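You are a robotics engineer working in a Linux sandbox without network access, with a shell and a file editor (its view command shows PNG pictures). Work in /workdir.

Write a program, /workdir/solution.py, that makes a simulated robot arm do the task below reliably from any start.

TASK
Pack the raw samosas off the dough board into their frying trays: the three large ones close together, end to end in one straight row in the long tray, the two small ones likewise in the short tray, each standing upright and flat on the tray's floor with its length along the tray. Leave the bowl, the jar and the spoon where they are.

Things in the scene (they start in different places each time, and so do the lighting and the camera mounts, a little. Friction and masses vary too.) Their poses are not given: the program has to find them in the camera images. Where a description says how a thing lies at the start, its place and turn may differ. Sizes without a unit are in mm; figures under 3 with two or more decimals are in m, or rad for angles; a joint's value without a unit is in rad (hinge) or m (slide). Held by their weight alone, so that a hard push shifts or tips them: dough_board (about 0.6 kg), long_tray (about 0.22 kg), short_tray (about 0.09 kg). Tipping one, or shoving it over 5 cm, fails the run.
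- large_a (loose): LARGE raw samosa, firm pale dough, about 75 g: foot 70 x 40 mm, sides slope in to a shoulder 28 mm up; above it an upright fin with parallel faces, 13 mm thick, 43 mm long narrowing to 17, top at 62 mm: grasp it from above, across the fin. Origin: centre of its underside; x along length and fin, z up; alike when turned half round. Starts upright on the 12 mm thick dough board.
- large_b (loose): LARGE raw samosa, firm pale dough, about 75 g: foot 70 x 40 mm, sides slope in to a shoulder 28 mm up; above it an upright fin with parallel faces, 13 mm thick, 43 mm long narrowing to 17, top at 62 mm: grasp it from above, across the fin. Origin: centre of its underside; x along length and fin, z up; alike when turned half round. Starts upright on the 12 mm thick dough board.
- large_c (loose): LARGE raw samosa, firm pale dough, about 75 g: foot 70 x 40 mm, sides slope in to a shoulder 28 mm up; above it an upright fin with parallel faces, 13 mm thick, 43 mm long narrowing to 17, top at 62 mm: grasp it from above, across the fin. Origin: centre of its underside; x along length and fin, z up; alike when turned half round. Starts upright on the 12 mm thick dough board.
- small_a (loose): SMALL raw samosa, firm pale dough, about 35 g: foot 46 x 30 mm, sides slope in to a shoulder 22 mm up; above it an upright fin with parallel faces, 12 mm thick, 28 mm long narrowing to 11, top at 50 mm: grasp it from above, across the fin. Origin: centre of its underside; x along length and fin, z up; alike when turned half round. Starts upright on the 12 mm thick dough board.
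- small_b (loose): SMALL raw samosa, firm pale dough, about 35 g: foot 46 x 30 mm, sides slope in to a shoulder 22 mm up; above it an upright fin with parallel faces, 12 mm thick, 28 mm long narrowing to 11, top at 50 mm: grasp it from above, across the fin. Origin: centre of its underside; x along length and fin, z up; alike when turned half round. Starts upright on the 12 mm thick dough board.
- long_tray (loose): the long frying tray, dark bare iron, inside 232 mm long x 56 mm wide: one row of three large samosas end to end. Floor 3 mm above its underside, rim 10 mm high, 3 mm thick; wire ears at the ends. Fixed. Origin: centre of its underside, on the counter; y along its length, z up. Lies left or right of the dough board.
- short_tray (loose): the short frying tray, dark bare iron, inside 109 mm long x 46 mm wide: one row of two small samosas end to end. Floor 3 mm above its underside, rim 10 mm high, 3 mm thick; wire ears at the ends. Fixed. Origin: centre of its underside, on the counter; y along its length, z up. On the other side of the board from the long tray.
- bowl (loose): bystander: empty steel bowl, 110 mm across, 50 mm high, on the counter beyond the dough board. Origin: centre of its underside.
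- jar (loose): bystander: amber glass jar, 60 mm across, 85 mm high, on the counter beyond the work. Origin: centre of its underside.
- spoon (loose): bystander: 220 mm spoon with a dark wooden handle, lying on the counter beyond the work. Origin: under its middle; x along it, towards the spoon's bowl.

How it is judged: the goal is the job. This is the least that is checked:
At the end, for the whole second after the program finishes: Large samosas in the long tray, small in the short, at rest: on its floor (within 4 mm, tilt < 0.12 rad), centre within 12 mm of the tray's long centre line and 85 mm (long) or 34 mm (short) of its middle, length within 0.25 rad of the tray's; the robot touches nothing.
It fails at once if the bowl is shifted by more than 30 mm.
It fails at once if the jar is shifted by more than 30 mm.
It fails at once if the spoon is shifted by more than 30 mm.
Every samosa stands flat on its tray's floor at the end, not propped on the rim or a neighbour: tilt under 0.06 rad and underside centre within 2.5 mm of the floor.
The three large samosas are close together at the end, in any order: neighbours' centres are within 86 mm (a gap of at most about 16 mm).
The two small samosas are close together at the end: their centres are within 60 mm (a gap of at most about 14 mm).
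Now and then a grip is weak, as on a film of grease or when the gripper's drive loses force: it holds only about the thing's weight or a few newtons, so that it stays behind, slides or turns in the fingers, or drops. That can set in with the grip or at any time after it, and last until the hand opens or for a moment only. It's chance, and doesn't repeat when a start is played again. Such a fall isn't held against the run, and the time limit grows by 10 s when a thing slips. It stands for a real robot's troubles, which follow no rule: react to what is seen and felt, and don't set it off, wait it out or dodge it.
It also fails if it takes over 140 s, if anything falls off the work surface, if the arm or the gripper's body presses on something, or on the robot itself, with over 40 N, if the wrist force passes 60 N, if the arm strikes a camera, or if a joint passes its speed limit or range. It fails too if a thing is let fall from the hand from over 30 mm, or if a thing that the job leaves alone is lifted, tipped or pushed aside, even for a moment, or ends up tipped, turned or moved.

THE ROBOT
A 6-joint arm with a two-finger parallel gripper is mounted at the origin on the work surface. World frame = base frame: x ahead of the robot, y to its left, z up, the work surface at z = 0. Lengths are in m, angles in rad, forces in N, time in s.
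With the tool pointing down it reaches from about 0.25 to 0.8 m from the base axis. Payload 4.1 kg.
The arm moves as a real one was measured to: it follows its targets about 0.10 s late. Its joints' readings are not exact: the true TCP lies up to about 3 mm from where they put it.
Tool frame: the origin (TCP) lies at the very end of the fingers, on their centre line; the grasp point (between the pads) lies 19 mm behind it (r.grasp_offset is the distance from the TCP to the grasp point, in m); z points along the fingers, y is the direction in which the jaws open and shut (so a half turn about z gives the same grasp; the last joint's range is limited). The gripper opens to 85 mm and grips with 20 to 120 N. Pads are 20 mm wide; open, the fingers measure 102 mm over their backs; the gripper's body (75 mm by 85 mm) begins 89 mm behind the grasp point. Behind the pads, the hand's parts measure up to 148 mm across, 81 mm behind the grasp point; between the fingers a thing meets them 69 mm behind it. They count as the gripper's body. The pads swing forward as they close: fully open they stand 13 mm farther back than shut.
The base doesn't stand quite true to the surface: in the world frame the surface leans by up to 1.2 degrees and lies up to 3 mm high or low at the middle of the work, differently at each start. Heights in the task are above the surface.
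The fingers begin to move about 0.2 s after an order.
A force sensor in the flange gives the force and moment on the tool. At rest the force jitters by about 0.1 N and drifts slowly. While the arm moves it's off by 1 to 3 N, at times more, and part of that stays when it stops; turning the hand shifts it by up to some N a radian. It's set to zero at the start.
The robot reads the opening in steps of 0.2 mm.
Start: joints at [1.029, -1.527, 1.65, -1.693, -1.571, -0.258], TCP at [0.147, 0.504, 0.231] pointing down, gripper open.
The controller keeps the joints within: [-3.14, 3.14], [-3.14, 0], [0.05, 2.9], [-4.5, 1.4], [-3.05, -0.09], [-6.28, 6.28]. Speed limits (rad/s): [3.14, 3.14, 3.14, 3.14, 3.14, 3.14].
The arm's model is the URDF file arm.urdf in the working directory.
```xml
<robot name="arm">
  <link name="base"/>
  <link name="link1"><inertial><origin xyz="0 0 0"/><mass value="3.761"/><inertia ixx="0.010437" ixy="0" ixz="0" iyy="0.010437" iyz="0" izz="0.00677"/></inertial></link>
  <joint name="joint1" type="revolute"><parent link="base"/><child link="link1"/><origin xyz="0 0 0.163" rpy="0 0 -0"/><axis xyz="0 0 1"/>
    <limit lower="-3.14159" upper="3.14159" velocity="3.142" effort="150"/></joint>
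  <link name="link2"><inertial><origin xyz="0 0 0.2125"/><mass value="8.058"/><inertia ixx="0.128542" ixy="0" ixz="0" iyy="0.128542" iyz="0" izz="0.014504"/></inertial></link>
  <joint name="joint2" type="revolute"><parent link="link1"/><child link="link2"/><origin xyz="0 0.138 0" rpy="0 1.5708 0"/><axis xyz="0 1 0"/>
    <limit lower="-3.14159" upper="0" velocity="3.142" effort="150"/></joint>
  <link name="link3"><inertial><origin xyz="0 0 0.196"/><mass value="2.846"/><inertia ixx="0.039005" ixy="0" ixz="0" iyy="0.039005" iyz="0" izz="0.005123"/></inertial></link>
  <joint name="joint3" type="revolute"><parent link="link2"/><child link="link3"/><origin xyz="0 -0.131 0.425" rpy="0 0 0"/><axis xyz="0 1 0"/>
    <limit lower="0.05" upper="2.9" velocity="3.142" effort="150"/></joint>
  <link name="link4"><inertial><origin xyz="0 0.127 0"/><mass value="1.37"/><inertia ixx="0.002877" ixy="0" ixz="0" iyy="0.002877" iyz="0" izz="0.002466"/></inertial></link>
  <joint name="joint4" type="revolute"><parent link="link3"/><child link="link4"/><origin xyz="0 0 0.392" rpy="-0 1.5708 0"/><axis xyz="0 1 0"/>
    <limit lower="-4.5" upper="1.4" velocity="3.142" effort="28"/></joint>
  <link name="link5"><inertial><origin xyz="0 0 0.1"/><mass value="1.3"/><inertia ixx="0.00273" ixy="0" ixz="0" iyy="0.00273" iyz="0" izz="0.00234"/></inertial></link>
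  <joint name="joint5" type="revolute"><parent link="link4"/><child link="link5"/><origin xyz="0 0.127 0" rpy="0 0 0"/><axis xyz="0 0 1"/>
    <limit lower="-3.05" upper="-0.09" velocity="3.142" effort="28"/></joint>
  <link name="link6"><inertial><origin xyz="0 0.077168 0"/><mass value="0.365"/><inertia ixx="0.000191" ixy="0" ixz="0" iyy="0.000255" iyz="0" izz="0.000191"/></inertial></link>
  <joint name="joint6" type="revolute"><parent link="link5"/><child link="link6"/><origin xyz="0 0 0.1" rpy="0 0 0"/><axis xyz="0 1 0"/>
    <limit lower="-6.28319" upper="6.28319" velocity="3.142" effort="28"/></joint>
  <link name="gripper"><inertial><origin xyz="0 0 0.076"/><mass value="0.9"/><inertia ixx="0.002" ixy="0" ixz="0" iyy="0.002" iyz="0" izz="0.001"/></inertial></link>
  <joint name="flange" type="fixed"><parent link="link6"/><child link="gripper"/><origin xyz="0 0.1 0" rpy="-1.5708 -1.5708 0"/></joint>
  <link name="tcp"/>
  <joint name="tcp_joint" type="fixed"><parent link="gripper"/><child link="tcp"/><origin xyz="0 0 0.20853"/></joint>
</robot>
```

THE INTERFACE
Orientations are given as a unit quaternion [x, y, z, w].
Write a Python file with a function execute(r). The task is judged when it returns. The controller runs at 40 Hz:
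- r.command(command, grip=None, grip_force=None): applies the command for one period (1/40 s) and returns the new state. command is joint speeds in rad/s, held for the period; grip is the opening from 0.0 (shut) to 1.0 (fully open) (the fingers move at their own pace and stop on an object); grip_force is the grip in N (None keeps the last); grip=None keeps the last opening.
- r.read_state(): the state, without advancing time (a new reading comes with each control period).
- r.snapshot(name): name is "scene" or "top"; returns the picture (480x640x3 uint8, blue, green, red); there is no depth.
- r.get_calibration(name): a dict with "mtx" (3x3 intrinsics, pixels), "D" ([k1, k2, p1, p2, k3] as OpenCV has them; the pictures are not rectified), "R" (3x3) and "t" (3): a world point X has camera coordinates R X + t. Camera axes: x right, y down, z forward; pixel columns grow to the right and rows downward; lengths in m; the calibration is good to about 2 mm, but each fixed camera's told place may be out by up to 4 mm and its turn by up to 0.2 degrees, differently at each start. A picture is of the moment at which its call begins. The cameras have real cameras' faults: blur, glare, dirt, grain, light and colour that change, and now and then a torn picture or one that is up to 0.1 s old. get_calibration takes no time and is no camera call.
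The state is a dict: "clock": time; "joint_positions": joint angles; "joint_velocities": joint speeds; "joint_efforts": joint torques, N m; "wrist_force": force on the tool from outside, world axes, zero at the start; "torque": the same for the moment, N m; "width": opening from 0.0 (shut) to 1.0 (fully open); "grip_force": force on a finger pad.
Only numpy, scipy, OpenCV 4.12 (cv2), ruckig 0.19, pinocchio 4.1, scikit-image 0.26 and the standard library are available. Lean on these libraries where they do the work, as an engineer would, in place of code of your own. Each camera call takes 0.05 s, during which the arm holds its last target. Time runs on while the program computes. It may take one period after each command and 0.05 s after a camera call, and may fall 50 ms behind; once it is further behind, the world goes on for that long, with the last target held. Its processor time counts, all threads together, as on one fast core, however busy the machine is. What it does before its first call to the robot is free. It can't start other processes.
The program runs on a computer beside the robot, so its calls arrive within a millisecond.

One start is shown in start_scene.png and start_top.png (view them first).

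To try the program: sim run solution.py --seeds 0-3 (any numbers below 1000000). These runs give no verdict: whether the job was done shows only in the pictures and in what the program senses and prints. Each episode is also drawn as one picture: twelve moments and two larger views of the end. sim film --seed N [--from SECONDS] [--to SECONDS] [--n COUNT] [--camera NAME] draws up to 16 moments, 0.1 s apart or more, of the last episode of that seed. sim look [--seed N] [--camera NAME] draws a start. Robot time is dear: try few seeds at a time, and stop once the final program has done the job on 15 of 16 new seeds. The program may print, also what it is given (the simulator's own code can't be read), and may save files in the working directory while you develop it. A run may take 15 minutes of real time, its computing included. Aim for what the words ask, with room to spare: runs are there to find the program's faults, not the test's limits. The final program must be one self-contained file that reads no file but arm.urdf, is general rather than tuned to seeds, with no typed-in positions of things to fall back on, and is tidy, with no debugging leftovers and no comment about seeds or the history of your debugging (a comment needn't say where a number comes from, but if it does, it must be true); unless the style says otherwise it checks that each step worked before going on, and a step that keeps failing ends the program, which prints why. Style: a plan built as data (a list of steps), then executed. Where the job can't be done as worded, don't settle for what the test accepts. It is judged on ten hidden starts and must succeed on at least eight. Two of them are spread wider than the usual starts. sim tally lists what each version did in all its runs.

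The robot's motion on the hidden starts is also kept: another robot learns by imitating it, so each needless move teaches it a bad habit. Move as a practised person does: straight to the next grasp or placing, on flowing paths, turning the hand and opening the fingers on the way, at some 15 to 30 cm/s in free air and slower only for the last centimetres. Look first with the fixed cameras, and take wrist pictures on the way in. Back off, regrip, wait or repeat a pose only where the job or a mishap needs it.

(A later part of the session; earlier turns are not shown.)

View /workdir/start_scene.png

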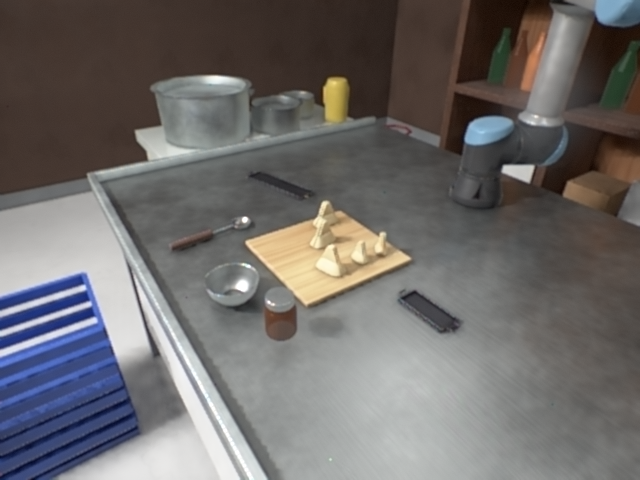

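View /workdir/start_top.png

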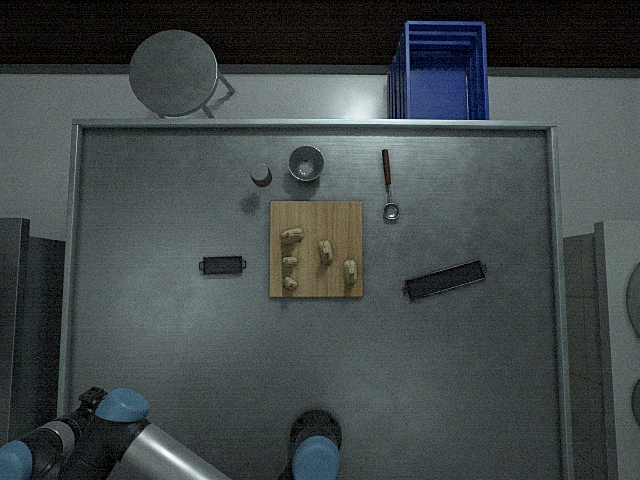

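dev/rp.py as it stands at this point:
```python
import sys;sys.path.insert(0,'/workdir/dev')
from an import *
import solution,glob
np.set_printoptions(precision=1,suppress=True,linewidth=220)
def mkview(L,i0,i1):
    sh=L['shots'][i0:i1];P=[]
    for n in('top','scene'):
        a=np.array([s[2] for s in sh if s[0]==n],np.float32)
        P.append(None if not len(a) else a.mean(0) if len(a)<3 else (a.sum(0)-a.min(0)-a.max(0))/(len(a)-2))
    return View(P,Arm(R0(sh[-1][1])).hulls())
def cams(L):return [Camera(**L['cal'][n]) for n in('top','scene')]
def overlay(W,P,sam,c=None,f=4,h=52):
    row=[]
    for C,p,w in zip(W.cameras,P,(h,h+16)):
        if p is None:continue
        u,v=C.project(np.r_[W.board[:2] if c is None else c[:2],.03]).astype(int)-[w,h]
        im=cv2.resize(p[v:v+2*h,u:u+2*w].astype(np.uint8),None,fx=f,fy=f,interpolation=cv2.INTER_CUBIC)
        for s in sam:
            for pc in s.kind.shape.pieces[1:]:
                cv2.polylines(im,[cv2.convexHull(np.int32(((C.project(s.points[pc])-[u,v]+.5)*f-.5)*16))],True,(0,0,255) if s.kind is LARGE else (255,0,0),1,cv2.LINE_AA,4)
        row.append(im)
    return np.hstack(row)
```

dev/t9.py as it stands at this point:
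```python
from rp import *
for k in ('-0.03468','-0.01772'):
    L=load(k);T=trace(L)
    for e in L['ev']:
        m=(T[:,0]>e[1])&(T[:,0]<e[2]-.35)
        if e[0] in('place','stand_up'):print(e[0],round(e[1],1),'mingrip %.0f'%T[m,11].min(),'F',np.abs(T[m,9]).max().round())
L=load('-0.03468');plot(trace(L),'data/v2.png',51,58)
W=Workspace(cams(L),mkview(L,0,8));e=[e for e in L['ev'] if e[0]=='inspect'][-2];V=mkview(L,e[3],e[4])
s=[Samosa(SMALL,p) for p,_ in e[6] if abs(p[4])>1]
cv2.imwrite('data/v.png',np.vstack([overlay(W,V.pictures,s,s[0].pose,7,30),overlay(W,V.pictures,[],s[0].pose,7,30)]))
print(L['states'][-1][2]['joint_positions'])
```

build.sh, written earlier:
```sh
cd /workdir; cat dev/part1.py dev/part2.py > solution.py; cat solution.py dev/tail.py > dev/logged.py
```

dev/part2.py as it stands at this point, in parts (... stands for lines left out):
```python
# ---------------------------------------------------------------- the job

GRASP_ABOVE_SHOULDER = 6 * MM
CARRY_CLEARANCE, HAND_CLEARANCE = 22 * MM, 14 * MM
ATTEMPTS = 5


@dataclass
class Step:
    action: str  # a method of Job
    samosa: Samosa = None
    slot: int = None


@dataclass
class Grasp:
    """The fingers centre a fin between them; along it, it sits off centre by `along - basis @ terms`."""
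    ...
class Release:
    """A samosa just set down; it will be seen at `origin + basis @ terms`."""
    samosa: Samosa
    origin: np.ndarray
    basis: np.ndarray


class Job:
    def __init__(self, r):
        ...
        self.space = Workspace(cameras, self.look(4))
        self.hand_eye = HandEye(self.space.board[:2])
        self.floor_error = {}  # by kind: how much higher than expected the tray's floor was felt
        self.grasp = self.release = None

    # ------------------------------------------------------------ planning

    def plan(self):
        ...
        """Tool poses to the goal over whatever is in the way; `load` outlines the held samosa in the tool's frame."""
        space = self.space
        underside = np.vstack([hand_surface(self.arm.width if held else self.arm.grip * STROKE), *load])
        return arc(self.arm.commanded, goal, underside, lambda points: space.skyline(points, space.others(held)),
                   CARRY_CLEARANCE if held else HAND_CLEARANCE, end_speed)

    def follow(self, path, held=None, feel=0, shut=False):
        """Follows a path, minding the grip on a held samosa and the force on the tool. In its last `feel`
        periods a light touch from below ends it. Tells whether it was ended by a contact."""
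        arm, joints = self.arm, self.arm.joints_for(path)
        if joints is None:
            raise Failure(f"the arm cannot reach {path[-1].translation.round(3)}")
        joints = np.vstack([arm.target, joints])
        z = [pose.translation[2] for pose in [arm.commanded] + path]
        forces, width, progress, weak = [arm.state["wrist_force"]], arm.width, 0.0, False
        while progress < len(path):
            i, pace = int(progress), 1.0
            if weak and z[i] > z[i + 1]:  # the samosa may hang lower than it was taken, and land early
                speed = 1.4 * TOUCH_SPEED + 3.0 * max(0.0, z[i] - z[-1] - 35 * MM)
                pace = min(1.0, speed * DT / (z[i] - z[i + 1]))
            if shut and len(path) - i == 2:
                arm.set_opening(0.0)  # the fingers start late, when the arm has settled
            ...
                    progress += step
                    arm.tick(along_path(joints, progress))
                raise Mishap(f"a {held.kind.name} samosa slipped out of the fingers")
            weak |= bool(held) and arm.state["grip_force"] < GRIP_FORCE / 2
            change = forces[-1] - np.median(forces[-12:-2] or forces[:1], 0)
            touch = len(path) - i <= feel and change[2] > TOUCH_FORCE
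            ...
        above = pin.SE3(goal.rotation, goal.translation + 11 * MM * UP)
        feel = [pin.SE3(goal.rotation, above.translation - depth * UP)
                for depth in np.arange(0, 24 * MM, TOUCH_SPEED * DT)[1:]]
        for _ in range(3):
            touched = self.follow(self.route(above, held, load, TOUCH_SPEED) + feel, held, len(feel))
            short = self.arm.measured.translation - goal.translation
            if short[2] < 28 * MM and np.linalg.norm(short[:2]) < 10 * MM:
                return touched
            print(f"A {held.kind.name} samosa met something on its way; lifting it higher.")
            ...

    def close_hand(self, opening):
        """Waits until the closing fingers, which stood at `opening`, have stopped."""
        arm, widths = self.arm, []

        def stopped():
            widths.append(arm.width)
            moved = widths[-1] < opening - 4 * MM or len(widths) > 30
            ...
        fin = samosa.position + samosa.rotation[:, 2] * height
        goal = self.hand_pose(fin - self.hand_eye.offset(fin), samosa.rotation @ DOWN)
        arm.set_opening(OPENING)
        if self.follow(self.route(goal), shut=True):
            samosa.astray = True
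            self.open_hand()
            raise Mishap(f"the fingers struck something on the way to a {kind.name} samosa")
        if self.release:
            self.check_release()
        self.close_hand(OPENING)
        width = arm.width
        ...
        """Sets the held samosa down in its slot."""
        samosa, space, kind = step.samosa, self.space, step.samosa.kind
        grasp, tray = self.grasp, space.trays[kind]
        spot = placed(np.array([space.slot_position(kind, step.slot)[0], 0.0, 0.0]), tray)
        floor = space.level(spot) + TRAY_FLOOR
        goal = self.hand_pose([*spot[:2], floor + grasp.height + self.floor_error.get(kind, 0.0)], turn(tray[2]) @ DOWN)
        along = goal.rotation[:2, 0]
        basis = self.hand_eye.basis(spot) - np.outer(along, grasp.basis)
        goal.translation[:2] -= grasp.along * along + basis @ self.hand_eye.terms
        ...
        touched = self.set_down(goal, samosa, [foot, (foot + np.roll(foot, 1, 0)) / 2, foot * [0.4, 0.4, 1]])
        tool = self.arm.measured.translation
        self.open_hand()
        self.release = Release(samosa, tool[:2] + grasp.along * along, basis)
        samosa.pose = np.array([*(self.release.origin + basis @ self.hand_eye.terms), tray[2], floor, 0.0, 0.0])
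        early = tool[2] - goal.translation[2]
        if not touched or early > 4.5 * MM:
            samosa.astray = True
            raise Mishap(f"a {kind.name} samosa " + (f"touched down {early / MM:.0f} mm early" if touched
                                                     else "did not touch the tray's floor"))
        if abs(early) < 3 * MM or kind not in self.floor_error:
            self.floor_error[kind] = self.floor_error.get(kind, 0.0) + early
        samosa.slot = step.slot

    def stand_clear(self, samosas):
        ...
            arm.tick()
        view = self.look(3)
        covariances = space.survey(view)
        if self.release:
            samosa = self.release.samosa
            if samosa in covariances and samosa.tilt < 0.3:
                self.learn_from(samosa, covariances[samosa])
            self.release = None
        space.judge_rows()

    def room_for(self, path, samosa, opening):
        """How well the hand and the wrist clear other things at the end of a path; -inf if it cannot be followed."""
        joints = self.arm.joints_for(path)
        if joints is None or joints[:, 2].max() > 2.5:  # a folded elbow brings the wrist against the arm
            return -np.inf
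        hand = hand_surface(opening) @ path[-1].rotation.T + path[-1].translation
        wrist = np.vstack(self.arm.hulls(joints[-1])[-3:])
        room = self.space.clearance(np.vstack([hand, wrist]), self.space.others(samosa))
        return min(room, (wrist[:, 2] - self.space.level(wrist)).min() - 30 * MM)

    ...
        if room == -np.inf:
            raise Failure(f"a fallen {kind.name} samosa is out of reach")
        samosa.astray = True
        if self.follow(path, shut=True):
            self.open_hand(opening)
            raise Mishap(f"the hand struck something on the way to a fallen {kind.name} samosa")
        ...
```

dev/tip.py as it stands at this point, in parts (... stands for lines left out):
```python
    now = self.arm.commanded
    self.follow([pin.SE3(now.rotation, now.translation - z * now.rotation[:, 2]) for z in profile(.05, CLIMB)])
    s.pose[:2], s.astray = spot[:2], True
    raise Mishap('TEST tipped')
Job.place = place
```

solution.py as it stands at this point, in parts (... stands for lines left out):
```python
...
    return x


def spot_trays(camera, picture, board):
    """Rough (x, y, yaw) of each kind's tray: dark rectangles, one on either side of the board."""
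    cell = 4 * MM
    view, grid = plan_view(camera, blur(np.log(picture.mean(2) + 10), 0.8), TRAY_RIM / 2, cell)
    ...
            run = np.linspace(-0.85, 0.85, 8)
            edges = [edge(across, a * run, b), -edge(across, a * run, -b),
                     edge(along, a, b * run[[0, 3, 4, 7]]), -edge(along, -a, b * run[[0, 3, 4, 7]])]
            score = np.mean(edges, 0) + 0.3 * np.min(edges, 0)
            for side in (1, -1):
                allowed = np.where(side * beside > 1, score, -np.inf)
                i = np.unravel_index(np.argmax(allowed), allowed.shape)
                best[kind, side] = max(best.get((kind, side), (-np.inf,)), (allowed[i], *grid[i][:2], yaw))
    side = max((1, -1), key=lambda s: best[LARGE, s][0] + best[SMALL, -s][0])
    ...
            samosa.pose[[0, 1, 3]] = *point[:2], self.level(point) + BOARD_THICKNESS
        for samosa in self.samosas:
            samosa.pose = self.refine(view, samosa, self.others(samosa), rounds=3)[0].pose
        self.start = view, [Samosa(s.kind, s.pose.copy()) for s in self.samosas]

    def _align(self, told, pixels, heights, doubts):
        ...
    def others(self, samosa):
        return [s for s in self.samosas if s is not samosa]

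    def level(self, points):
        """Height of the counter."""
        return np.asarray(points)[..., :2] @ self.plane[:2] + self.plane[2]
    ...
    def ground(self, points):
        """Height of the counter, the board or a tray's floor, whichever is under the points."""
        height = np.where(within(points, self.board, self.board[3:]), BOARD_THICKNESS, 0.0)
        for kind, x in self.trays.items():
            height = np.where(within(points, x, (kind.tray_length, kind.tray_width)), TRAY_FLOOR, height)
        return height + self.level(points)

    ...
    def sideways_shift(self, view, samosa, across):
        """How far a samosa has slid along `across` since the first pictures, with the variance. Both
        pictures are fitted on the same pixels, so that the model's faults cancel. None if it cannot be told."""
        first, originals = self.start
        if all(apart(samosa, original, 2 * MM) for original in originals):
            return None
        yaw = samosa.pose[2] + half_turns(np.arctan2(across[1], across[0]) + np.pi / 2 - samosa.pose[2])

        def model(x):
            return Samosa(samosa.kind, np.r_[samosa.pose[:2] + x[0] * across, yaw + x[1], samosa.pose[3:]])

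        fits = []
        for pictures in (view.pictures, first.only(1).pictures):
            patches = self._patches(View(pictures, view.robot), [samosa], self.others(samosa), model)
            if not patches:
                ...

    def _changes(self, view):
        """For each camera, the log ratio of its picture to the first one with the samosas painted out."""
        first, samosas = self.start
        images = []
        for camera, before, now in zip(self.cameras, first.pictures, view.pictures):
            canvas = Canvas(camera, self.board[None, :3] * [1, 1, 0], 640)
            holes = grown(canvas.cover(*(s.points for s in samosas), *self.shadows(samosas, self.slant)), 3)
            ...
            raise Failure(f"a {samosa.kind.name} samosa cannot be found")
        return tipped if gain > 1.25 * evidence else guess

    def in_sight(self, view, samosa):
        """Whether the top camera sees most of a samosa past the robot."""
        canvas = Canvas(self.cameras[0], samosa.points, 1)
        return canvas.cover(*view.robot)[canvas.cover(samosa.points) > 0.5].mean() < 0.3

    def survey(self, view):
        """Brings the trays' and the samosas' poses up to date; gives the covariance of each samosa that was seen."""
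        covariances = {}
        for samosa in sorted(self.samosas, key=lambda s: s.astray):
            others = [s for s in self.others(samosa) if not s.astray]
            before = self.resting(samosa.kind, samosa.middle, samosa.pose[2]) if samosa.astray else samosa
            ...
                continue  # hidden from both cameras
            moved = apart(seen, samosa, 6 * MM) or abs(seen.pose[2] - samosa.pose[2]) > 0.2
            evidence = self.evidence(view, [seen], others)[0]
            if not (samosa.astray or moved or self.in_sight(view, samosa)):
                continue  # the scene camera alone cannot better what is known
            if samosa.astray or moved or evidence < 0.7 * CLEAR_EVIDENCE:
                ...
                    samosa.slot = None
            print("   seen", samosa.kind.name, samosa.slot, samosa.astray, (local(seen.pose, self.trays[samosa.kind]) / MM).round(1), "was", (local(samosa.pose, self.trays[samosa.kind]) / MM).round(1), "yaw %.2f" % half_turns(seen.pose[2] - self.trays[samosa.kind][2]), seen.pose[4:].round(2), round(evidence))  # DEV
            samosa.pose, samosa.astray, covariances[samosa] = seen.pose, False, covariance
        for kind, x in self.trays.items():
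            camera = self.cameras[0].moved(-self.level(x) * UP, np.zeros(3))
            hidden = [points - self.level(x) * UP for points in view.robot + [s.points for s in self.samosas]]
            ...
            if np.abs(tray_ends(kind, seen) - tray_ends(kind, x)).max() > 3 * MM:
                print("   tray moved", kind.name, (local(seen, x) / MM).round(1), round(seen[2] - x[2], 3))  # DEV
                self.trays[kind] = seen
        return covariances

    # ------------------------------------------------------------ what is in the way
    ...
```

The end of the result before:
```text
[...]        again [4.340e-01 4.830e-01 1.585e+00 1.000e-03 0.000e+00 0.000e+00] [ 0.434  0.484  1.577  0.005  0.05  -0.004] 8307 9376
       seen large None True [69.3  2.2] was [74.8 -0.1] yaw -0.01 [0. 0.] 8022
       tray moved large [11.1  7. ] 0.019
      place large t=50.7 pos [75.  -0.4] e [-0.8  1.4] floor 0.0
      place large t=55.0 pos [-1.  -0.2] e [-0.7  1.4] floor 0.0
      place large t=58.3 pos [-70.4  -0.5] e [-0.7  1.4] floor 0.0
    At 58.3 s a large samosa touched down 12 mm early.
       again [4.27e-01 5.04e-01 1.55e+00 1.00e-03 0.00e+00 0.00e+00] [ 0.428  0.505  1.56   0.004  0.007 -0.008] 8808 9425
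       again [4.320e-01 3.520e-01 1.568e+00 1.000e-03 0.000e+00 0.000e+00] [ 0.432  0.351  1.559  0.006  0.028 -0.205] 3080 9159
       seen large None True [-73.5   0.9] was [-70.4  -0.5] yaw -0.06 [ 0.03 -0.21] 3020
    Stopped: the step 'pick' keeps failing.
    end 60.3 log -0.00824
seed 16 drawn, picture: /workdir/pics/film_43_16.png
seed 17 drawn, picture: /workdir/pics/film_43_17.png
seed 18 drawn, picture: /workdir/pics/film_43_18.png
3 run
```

```bash
cd /workdir; cat > dev/t9.py <<'E'
from rp import *
L=load('0.01358');plot(trace(L),'data/a.png',4.5,11)
L=load('-0.00824');T=trace(L);plot(T,'data/b.png',14,61)
cv2.imwrite('data/v.png',np.vstack([cv2.imread('data/a.png'),cv2.imread('data/b.png')]))
W=Workspace(cams(L),mkview(L,0,8));ims=[]
for e in [e for e in L['ev'] if e[0]=='inspect'][1:]:
    V=mkview(L,e[3],e[4]);s=[Samosa(q.kind,p) for q,(p,_) in zip(W.samosas,e[6])]
    ims.append(overlay(W,V.pictures,s,W.trays[LARGE],3,62))
ims+=[ims[0]*0]*(len(ims)%2)
cv2.imwrite('data/v2.png',np.vstack([np.hstack(ims[i:i+2]) for i in range(0,len(ims),2)]))
E
python dev/t9.py; sim film --seed 16 --from 5.5 --to 9 --n 8
```

View /workdir/data/v.png

View /workdir/data/v2.png

```text
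picture: /workdir/pics/part_1_16.png
```

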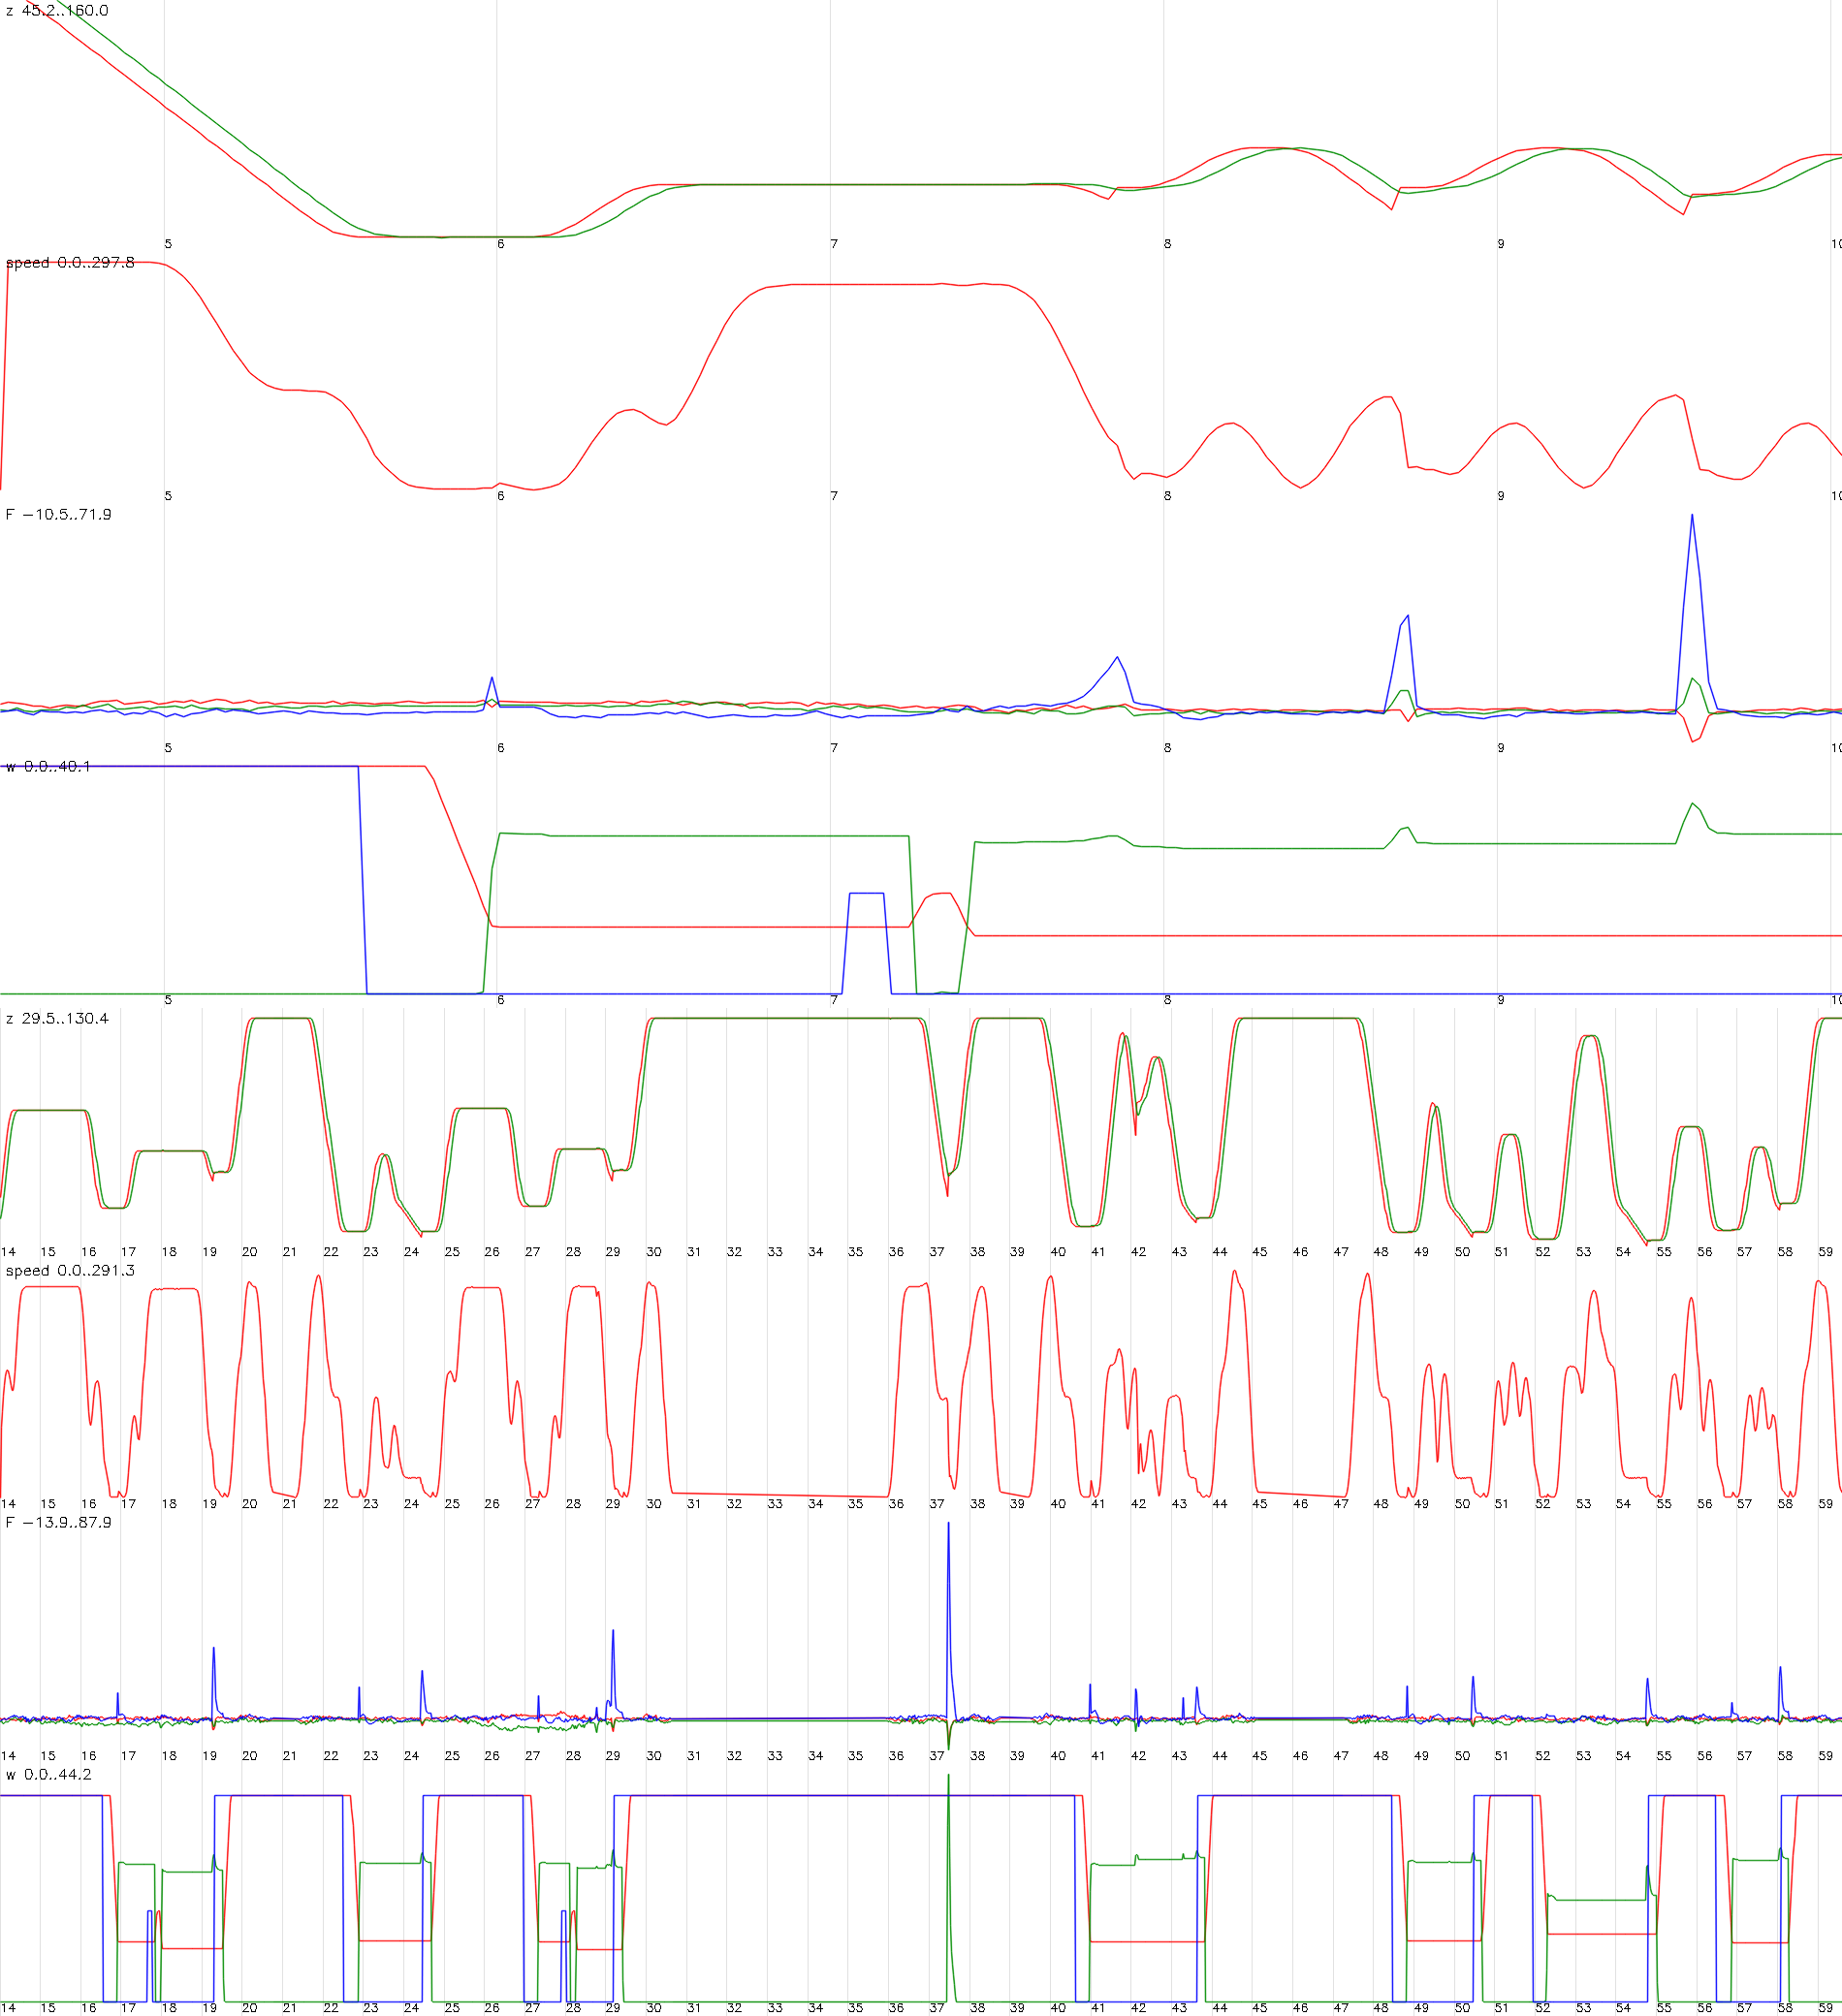

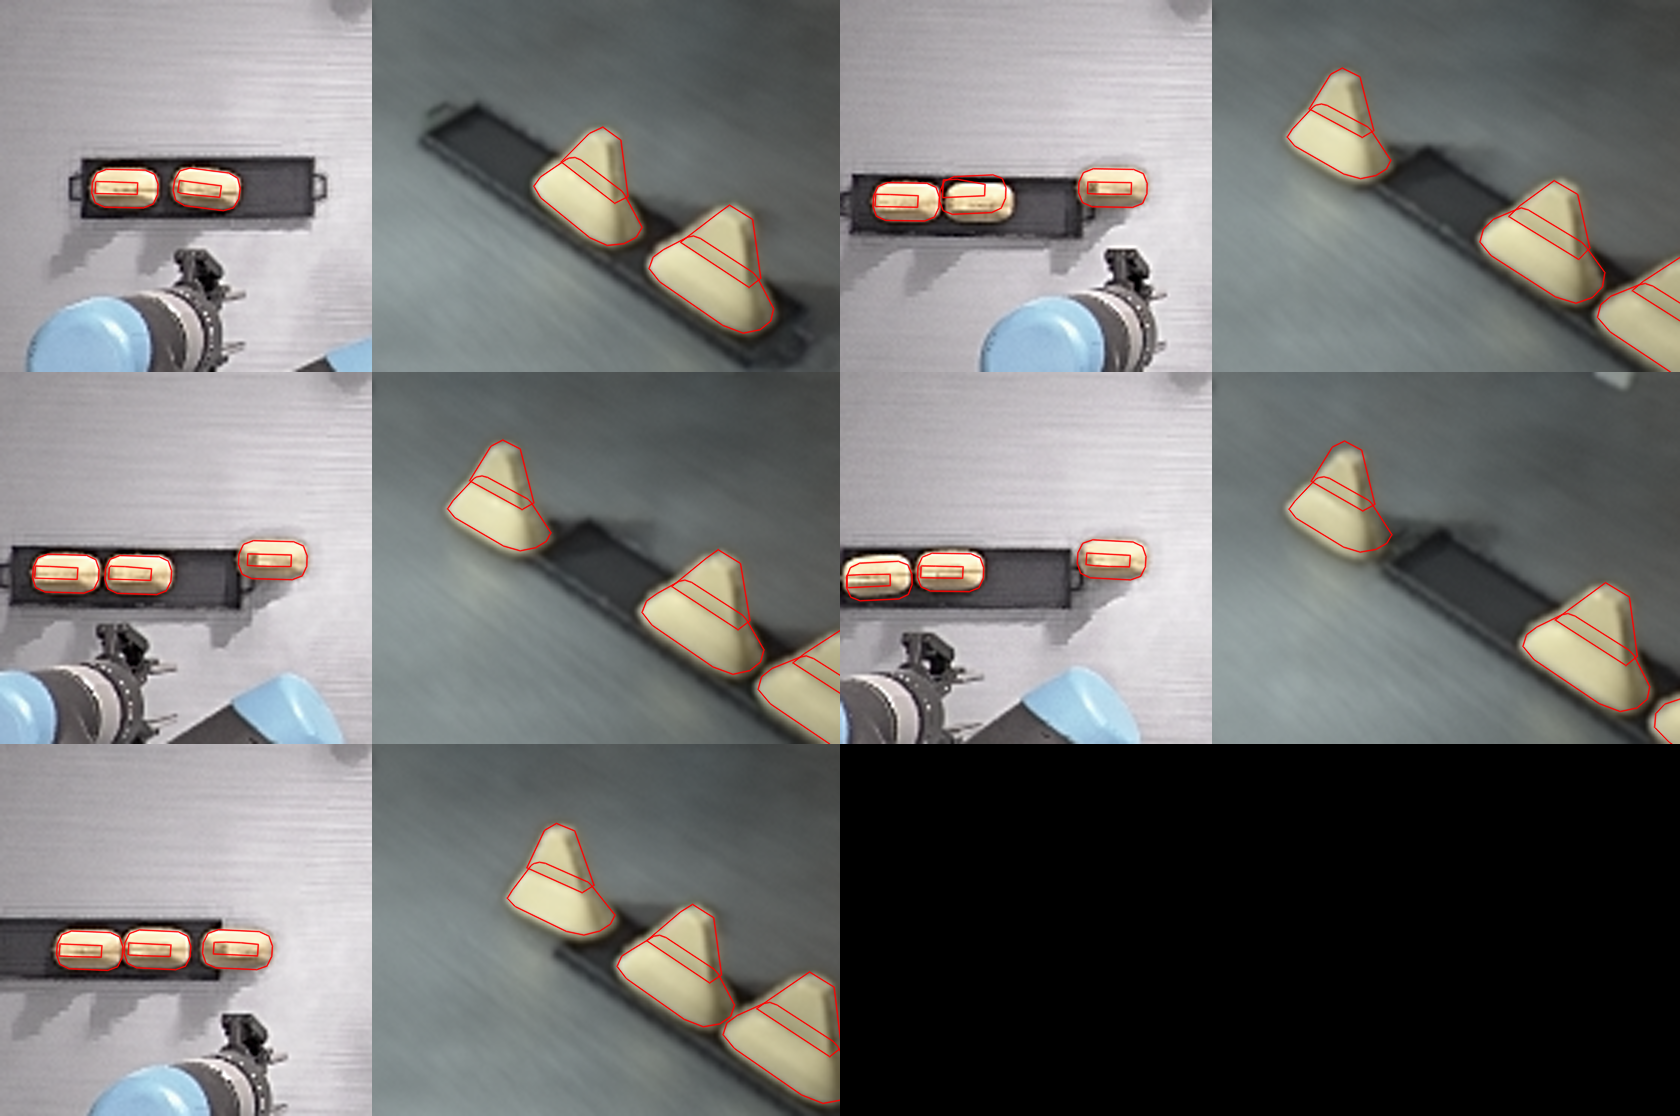

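```bash
cd /workdir; python - <<'E'
s=open('dev/part1.py').read()
s=s.replace('''def spot_trays(camera, picture, board):
    """Rough (x, y, yaw) of each kind's tray: dark rectangles, one on either side of the board."""''','''def spot_trays(camera, picture, board, known=None):
    """Rough (x, y, yaw) of each kind's tray: dark rectangles, one on either side of the board,
    and near the `known` poses if those are given."""''')
s=s.replace('''            score = np.mean(edges, 0) + 0.3 * np.min(edges, 0)
''','''            score = np.mean(edges, 0) + 0.3 * np.min(edges, 0)
            if known:
                score[~within(grid, known[kind], (0.12, 0.12))] = -np.inf
''')
a=s.index("        for kind, x in self.trays.items():\n            camera");b=s.index("        return covariances")
s=s[:a]+s[b:]
s=s.replace('''    def in_sight(self, view, samosa):
        """Whether the top camera sees most of a samosa past the robot."""
        canvas = Canvas(self.cameras[0], samosa.points, 1)
        return canvas.cover(*view.robot)[canvas.cover(samosa.points) > 0.5].mean() < 0.3
''','''    def hidden_share(self, view, points):
        """How much of the points' hull the robot hides from the top camera."""
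        canvas = Canvas(self.cameras[0], points, 1)
        return canvas.cover(*view.robot)[canvas.cover(points) > 0.5].mean()

    def _follow_trays(self, view):
        """Finds out whether a tray has been nudged; what stands in it has then moved with it."""
        spotted = spot_trays(self.cameras[0], view.pictures[0], self.board, self.trays)
        for kind, x in self.trays.items():
            if self.hidden_share(view, tray_hull(kind, x)) > 0.15:
                continue
            spotted[kind][2] = x[2] + half_turns(spotted[kind][2] - x[2])
            camera = self.cameras[0].moved(-self.level(x) * UP, np.zeros(3))
            hidden = [points - self.level(x) * UP for points in view.robot + [s.points for s in self.samosas]]
            seen = fit_tray(camera, view.pictures[0], kind, spotted[kind], hidden)
            print("   tray", kind.name, (local(seen, x) / MM).round(1), round(seen[2] - x[2], 3))  # DEV
            if np.abs(tray_ends(kind, seen) - tray_ends(kind, x)).max() > 3 * MM:
                for samosa in self.row(kind).values():
                    samosa.pose[:3] = *placed(np.r_[local(samosa.pose, x), 0.0], seen)[:2], samosa.pose[2] + seen[2] - x[2]
                self.trays[kind] = seen
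''')
s=s.replace("self.in_sight(view, samosa))","self.hidden_share(view, samosa.points) < 0.3)")
s=s.replace("        covariances = {}\n","        self._follow_trays(view)\n        covariances = {}\n")
s=s.replace('''        first, originals = self.start
        if all(apart(samosa, original, 2 * MM) for original in originals):
            return None
''','''        if not self.undisturbed(samosa):
            return None
''').replace("(view.pictures, first.only(1).pictures)","(view.pictures, self.first_view.only(1).pictures)")
s=s.replace("self.start = view, [Samosa(s.kind, s.pose.copy()) for s in self.samosas]","self.first_view, self.originals = view, [Samosa(s.kind, s.pose.copy()) for s in self.samosas]")
s=s.replace("        first, samosas = self.start\n        images = []","        samosas, images = self.originals, []").replace("zip(self.cameras, first.pictures,","zip(self.cameras, self.first_view.pictures,")
s=s.replace('''    def level(self''','''    def undisturbed(self, samosa):
        return not all(apart(samosa, original, 2 * MM) for original in self.originals)

    def level(self''')
open('dev/part1.py','w').write(s)

s=open('dev/part2.py').read()
s=s.replace("CARRY_CLEARANCE, HAND_CLEARANCE = 22 * MM, 14 * MM","HAND_CLEARANCE = 14 * MM")
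s=s.replace('''        return arc(self.arm.commanded, goal, underside, lambda points: space.skyline(points, space.others(held)),
                   CARRY_CLEARANCE if held else HAND_CLEARANCE, end_speed)''','''        return arc(self.arm.commanded, goal, underside, lambda points: space.skyline(points, space.others(held)),
                   longest_slide(held.kind) if held else HAND_CLEARANCE, end_speed)''')
s=s.replace('''@dataclass
class Step''','''def longest_slide(kind):
    """How much lower than it was taken a samosa can hang before it drops; it is carried that high above things."""
    return kind.top - kind.shoulder - GRASP_ABOVE_SHOULDER + 4 * MM


@dataclass
class Step''')
s=s.replace("feel=0, shut=False):","feel=0, shut=False, gentle=False):").replace('''periods a light touch from below ends it. Tells whether it was ended by a contact."""''','''periods a light touch from below ends it. Tells whether it was ended by a contact. The last
        centimetres down are taken slowly if `gentle`, or if a weak grip may have let the samosa slide."""''')
s=s.replace("forces, width, progress, weak = [arm.state[\"wrist_force\"]], arm.width, 0.0, False","forces, width, progress = [arm.state[\"wrist_force\"]], arm.width, 0.0\n        slow_zone = z[-1] + 32 * MM + feel * TOUCH_SPEED * DT / 2")
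s=s.replace('''            if weak and z[i] > z[i + 1]:  # the samosa may hang lower than it was taken, and land early
                speed = 1.4 * TOUCH_SPEED + 3.0 * max(0.0, z[i] - z[-1] - 35 * MM)
''','''            if (gentle or self.weak_grip) and z[i] > z[i + 1]:
                speed = 1.5 * TOUCH_SPEED + 4.0 * max(0.0, z[i] - slow_zone)
''').replace("            weak |= bool(held) and","            self.weak_grip |= bool(held) and")
s=s.replace("            if (gentle or self.weak_grip)","            if (gentle or held and self.weak_grip)")
s=s.replace("        self.grasp = self.release = None\n","        self.grasp = self.release = None\n        self.weak_grip = False  # whether the pads' force has fallen since the fingers last closed\n")
s=s.replace('''        arm, widths = self.arm, []

        def stopped''','''        arm, widths, self.weak_grip = self.arm, [], False

        def stopped''')
s=s.replace("if short[2] < 28 * MM and np.linalg.norm(short[:2]) < 10 * MM:","if short[2] < longest_slide(held.kind) + 5 * MM and np.linalg.norm(short[:2]) < 10 * MM:")
s=s.replace('''        for _ in range(3):
            touched = self.follow(self.route(above, held, load, TOUCH_SPEED) + feel, held, len(feel))''','''        for attempt in range(3):
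            path = self.route(above, held, load, TOUCH_SPEED) + feel
            touched = self.follow(path, held, len(feel), gentle=attempt > 0)''')
s=s.replace("self.follow(self.route(goal), shut=True):","self.follow(self.route(goal), shut=True, gentle=not self.space.undisturbed(samosa)):").replace("self.follow(path, shut=True):","self.follow(path, shut=True, gentle=True):")
s=s.replace('''        goal = self.hand_pose([*spot[:2], floor + grasp.height + self.floor_error.get(kind, 0.0)], turn(tray[2]) @ DOWN)
''','''        # An error in the counter's lean makes one tray higher than expected and the other lower.
        error = self.floor_error.get(kind, -0.7 * sum(self.floor_error.values()))
        goal = self.hand_pose([*spot[:2], floor + grasp.height + error], turn(tray[2]) @ DOWN)
''')
s=s.replace('''        self.release = Release(samosa, tool[:2] + grasp.along * along, basis)
''','''        early = tool[2] - goal.translation[2]
        felt = error + early if touched and not self.weak_grip else None
        self.release = Release(samosa, tool[:2] + grasp.along * along, basis, felt)
''').replace('''0.0, 0.0])
        early = tool[2] - goal.translation[2]
''','''0.0, 0.0])
''').replace('''        if abs(early) < 3 * MM or kind not in self.floor_error:
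            self.floor_error[kind] = self.floor_error.get(kind, 0.0) + early
''','''        if felt is not None:
            self.floor_error[kind] = felt
''')
s=s.replace('''    origin: np.ndarray
    basis: np.ndarray
''','''    origin: np.ndarray
    basis: np.ndarray
    floor_error: float  # None if the touch told nothing of the floor
''')
a=s.index("        if self.release:\n            samosa = self.release.samosa");b=s.index("    def room_for")
s=s[:a]+'''        space.judge_rows()
        if self.release:
            samosa, felt = self.release.samosa, self.release.floor_error
            if samosa.slot is not None and felt is not None and abs(felt) < 7 * MM:
                self.floor_error[samosa.kind] = felt
            if samosa in covariances and samosa.tilt < 0.3 and not self.weak_grip:
                self.learn_from(samosa, covariances[samosa])
            self.release = None

'''+s[b:]
open('dev/part2.py','w').write(s)
E
cat > dev/tip.py <<'E'


_pick = Job.pick
def pick(self, step):
    """Test only: pushes one large and one small samosa over."""
    done = self.__dict__.setdefault('tipped', set())
    s = step.samosa
    if s.kind in done: return _pick(self, step)
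    k = s.kind
    def room(sg):
        p = s.pose[:2] + sg * .05 * heading(s.pose[2] + np.pi / 2)
        return min(np.linalg.norm(p - o.pose[:2]) for o in self.space.others(s)) - .1 * (p[0] > .66)
    sg = max((1, -1), key=room)
    if room(sg) < .06: return _pick(self, step)
    done.add(k); self.release = None
    d = np.r_[sg * heading(s.pose[2] + np.pi / 2), 0]
    self.arm.set_opening(0.)
    a, h = k.width / 2 + .006, k.top - .008
    def at(t): return s.position - self.hand_eye.offset(s.pose) + d * (k.width / 2 - a * np.cos(t) + h * np.sin(t) - .009 - .006 * np.sin(t)) + UP * (a * np.sin(t) + h * np.cos(t) - .003 + .003 * np.sin(t))
    g = self.hand_pose(at(0) - .01 * d, s.rotation @ DOWN)
    self.follow(self.route(g))
    self.follow([pin.SE3(g.rotation, at(0) - x * d) for x in np.linspace(.01, 0, 8)] + [pin.SE3(g.rotation, at(t)) for t in np.linspace(0, 1.6, 45)])
    for _ in range(10): self.arm.tick()
    now = self.arm.commanded
    self.follow([pin.SE3(now.rotation, now.translation + z * UP) for z in profile(.06, CLIMB)])
    s.pose[:2] += .03 * d[:2]; s.astray = True
    raise Mishap('TEST tipped')
Job.pick = pick
E
sh dev/build.sh; sim run dev/logged_tip.py --seeds 19-21 | grep -v "False \[\|tray "; sim run dev/logged_drop.py --seeds 16,18 | grep -v "False \["
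```

```text
seed 19: stopped at 11.50 s: the force at the wrist passed 60 N (11.5 s, 1.79 s of it while the program computed)
  peaks (forces smoothed over 0.04 s; joint_speed as a share of its limit): {'wrist_N': 63.64, 'joint_speed': 0.23}
  printed:
      place large t=8.8 pos [74.9 -0.2] e [-0.2  0. ] floor 0.4
seed 20: ran (25.55 s, 4.25 s of it while the program computed)
  peaks (forces smoothed over 0.04 s; joint_speed as a share of its limit): {'wrist_N': 42.69, 'joint_speed': 0.48}
  printed:
    At 7.8 s TEST tipped.
       again [ 0.613 -0.08   5.341  0.034  1.803  0.   ] [ 0.612 -0.078  5.363  0.035  1.787  0.014] 3836 4006
       seen large None True [-408.2  -10.3] was [-406.7  -13.5] yaw 0.58 [1.8 0. ] -224
      place large t=16.6 pos [74.9 -0.4] e [-3.9 -1.2] floor 1.4
      place large t=22.1 pos [-0.8 -0.2] e [-3.8  0.1] floor -3.1
    Stopped: the arm cannot reach [ 0.429 -0.012  0.032].
    end 24.2 log -0.02547
seed 21: stopped at 23.38 s: the force at the wrist passed 60 N (23.38 s, 3.79 s of it while the program computed)
  peaks (forces smoothed over 0.04 s; joint_speed as a share of its limit): {'wrist_N': 61.98, 'joint_speed': 0.62}
  printed:
    At 7.9 s TEST tipped.
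       again [ 0.585 -0.065  4.715  0.033  1.803  0.   ] [ 0.586 -0.065  4.728  0.034  1.772  0.083] 4836 5022
       seen large None True [-356.   -72.7] was [-355.7  -73.7] yaw 0.02 [1.8 0. ] 200
      place large t=16.4 pos [75.  -0.3] e [1.6 1.9] floor -2.6
      place large t=21.9 pos [-2.1 -0.2] e [0.1 3.1] floor -0.4
seed 19 drawn, picture: /workdir/pics/film_46_19.png
seed 20 drawn, picture: /workdir/pics/film_46_20.png
seed 21 drawn, picture: /workdir/pics/film_46_21.png
3 run
seed 16: ran (78.64 s, 10.77 s of it while the program computed)
  peaks (forces smoothed over 0.04 s; joint_speed as a share of its limit): {'wrist_N': 38.93, 'joint_speed': 0.65}
  printed:
      place large t=7.8 pos [-14.9  -6.4] e [-1.4 -1.5] floor 9000.0
    At 7.8 s a large samosa slipped out of the fingers.
       tray large [-0.2 -0.3] -0.005
       tray small [-0.   0.2] 0.001
       again [ 0.538 -0.284  1.669  0.003  0.     0.   ] [ 0.539 -0.284  1.668  0.005 -0.002  0.014] 5079 5275
       seen large None True [-38.9   1. ] was [-14.9  -6.4] yaw 0.16 [0. 0.] 1307
      place large t=13.4 pos [-42.7   2.6] e [-1.4 -1.5] floor 9000.0
    At 13.4 s a large samosa slipped out of the fingers.
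       tray small [0.  0.2] 0.001
       again [ 0.537 -0.284  1.656  0.003  0.     0.   ] [ 0.537 -0.283  1.657  0.005 -0.004  0.006] 5027 5311
       seen large None True [-38.9  -0.7] was [-42.7   2.6] yaw 0.14 [0. 0.] 4890
      place large t=17.9 pos [-42.7   0.9] e [-1.4 -1.5] floor 9000.0
    At 17.9 s a large samosa slipped out of the fingers.
       tray small [-0.1  0.1] -0.001
       again [ 0.535 -0.284  1.663  0.003  0.     0.   ] [ 0.535 -0.283  1.66   0.005 -0.007  0.028] 4888 5220
       seen large None True [-39.   -2.4] was [-42.7   0.9] yaw 0.15 [0. 0.] 4715
      place large t=23.6 pos [-74.5   0.4] e [-1.4 -1.5] floor -0.5
      place large t=27.2 pos [-82.9  40.7] e [-2.  -0.8] floor -0.5
    At 27.2 s a large samosa slipped out of the fingers.
       tray small [-0.   0.2] 0.001
       again [ 0.531 -0.251 -1.586  0.003  0.     0.   ] [ 0.532 -0.249 -1.555  0.004  0.007 -0.003] 4546 5113
       again [ 0.637 -0.274  0.971  0.021  1.803  0.   ] [ 0.636 -0.276  0.967  0.021  1.79  -0.227] 5166 5668
       seen large None True [-54.1  98.5] was [-82.9  40.7] yaw -0.54 [1.8 0. ] -3342
      place large t=34.3 pos [-74.5   0.4] e [-2.  -0.8] floor -0.2
      place large t=38.1 pos [-218.8   59.8] e [-2.1  0.5] floor -0.2
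    At 38.1 s a large samosa slipped out of the fingers.
       tray small [-0.   0.2] 0.0
       again [ 0.617 -0.092  2.31   0.012  0.     0.   ] [ 0.617 -0.091  2.271  0.011 -0.025 -0.026] 4650 4679
       seen large None True [-234.3   68.1] was [-218.8   59.8] yaw 0.78 [0. 0.] 2027
      place large t=45.9 pos [75.   0.4] e [-2.1  0.5] floor 1.9
      place small t=50.4 pos [-169.    28.9] e [-2.  1.] floor 9000.0
    At 50.4 s a small samosa slipped out of the fingers.
       tray large [-0.3 -1.1] 0.014
       tray small [0.1 0.2] 0.001
       again [0.471 0.2   1.937 0.013 1.768 0.   ] [0.471 0.2   1.935 0.011 1.738 0.008] 4794 4857
       seen small None True [-178.7    9.7] was [-169.    28.9] yaw 0.23 [1.77 0.  ] 1037
      place small t=58.5 pos [25.6 -0.4] e [-2.  1.] floor -0.0
       tray large [-0.3 -1.1] 0.014
       again [ 4.820e-01  1.970e-01  2.663e+00 -2.000e-03  0.000e+00  0.000e+00] [ 0.482  0.197  2.672 -0.    -0.005  0.007] 3381 3379
       seen small None True [-183.3   -1.1] was [-174.9   -6.2] yaw 0.96 [0. 0.] 2922
      place small t=72.3 pos [-25.   -0.5] e [-2.  1.] floor -0.5
    Stopped: there is no room to stand a fallen large samosa up.
    end 77.2 log 0.01358
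seed 18: ran (63.32 s, 8.89 s of it while the program computed)
  peaks (forces smoothed over 0.04 s; joint_speed as a share of its limit): {'wrist_N': 17.4, 'joint_speed': 0.54}
  printed:
      place large t=6.8 pos [-213.8   -9.9] e [-1.3  0.5] floor 9000.0
    At 6.8 s a large samosa slipped out of the fingers.
       tray large [ 0.  -0.2] 0.0
       tray small [-0.1 -0.1] -0.0
       again [ 0.444  0.196  0.68  -0.001  0.     0.   ] [ 0.444  0.195  0.671 -0.002 -0.016  0.005] 5248 5350
       seen large None True [-198.3   10.7] was [-213.8   -9.9] yaw -0.93 [0. 0.] 1900
      place large t=14.8 pos [74.9 -0.1] e [-1.3  0.5] floor 1.6
      place large t=18.9 pos [-359.9  -79.9] e [-0.6  0.8] floor 1.6
    At 18.9 s a large samosa slipped out of the fingers.
       tray small [-0.1 -0.2] 0.0
       again [0.537 0.004 1.928 0.012 0.    0.   ] [ 0.538  0.004  1.896  0.012 -0.052  0.009] 3759 3964
       seen large None True [-392.7  -76.4] was [-359.9  -79.9] yaw 0.32 [0. 0.] 531
      place large t=27.3 pos [-1.3 -0.2] e [-0.6  0.8] floor 1.3
      place large t=31.0 pos [-283.  -128.4] e [-0.6  1.3] floor 1.3
    At 31.0 s a large samosa slipped out of the fingers.
       tray small [-0.2 -0.2] 0.001
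       again [0.599 0.085 2.797 0.013 0.    0.   ] [ 0.599  0.085  2.799  0.014  0.017 -0.013] 4578 4675
       seen large None True [-313.4 -141.4] was [-283.  -128.4] yaw 1.20 [0. 0.] 1093
      place large t=39.1 pos [-75.6  -0.4] e [-0.6  1.3] floor 0.6
      place small t=43.0 pos [-116.1   56.8] e [-0.7  0.9] floor 9000.0
    At 43.0 s a small samosa slipped out of the fingers.
       tray large [ 0.  -0.3] 0.0
       again [ 0.49  -0.115  2.852  0.011  0.     0.   ] [ 0.491 -0.117  2.914  0.013  0.044  0.035] 3228 3288
       seen small None True [-149.7   70.9] was [-116.1   56.8] yaw 1.07 [0. 0.] 1141
      place small t=48.7 pos [-144.7   69.9] e [-0.7  0.9] floor 9000.0
    At 48.7 s a small samosa slipped out of the fingers.
       tray large [-0.  -0.3] 0.0
       again [ 0.49  -0.116  2.822  0.011  0.     0.   ] [ 0.492 -0.116  2.937  0.012  0.023  0.047] 3343 3460
       seen small None True [-149.8   70.8] was [-144.7   69.9] yaw 1.07 [0. 0.] 3241
      place small t=55.1 pos [25.6  0.1] e [-0.7  0.9] floor -0.6
      place small t=60.2 pos [-24.7   0.3] e [-1.2  1.4] floor -1.2
       tray large [-0.  -0.3] -0.0
       tray small [ 0.7 -0. ] -0.001
    All five samosas stand in their trays.
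    end 62.0 log -0.00824
seed 16 drawn, picture: /workdir/pics/film_48_16.png
seed 18 drawn, picture: /workdir/pics/film_48_18.png
2 run
```

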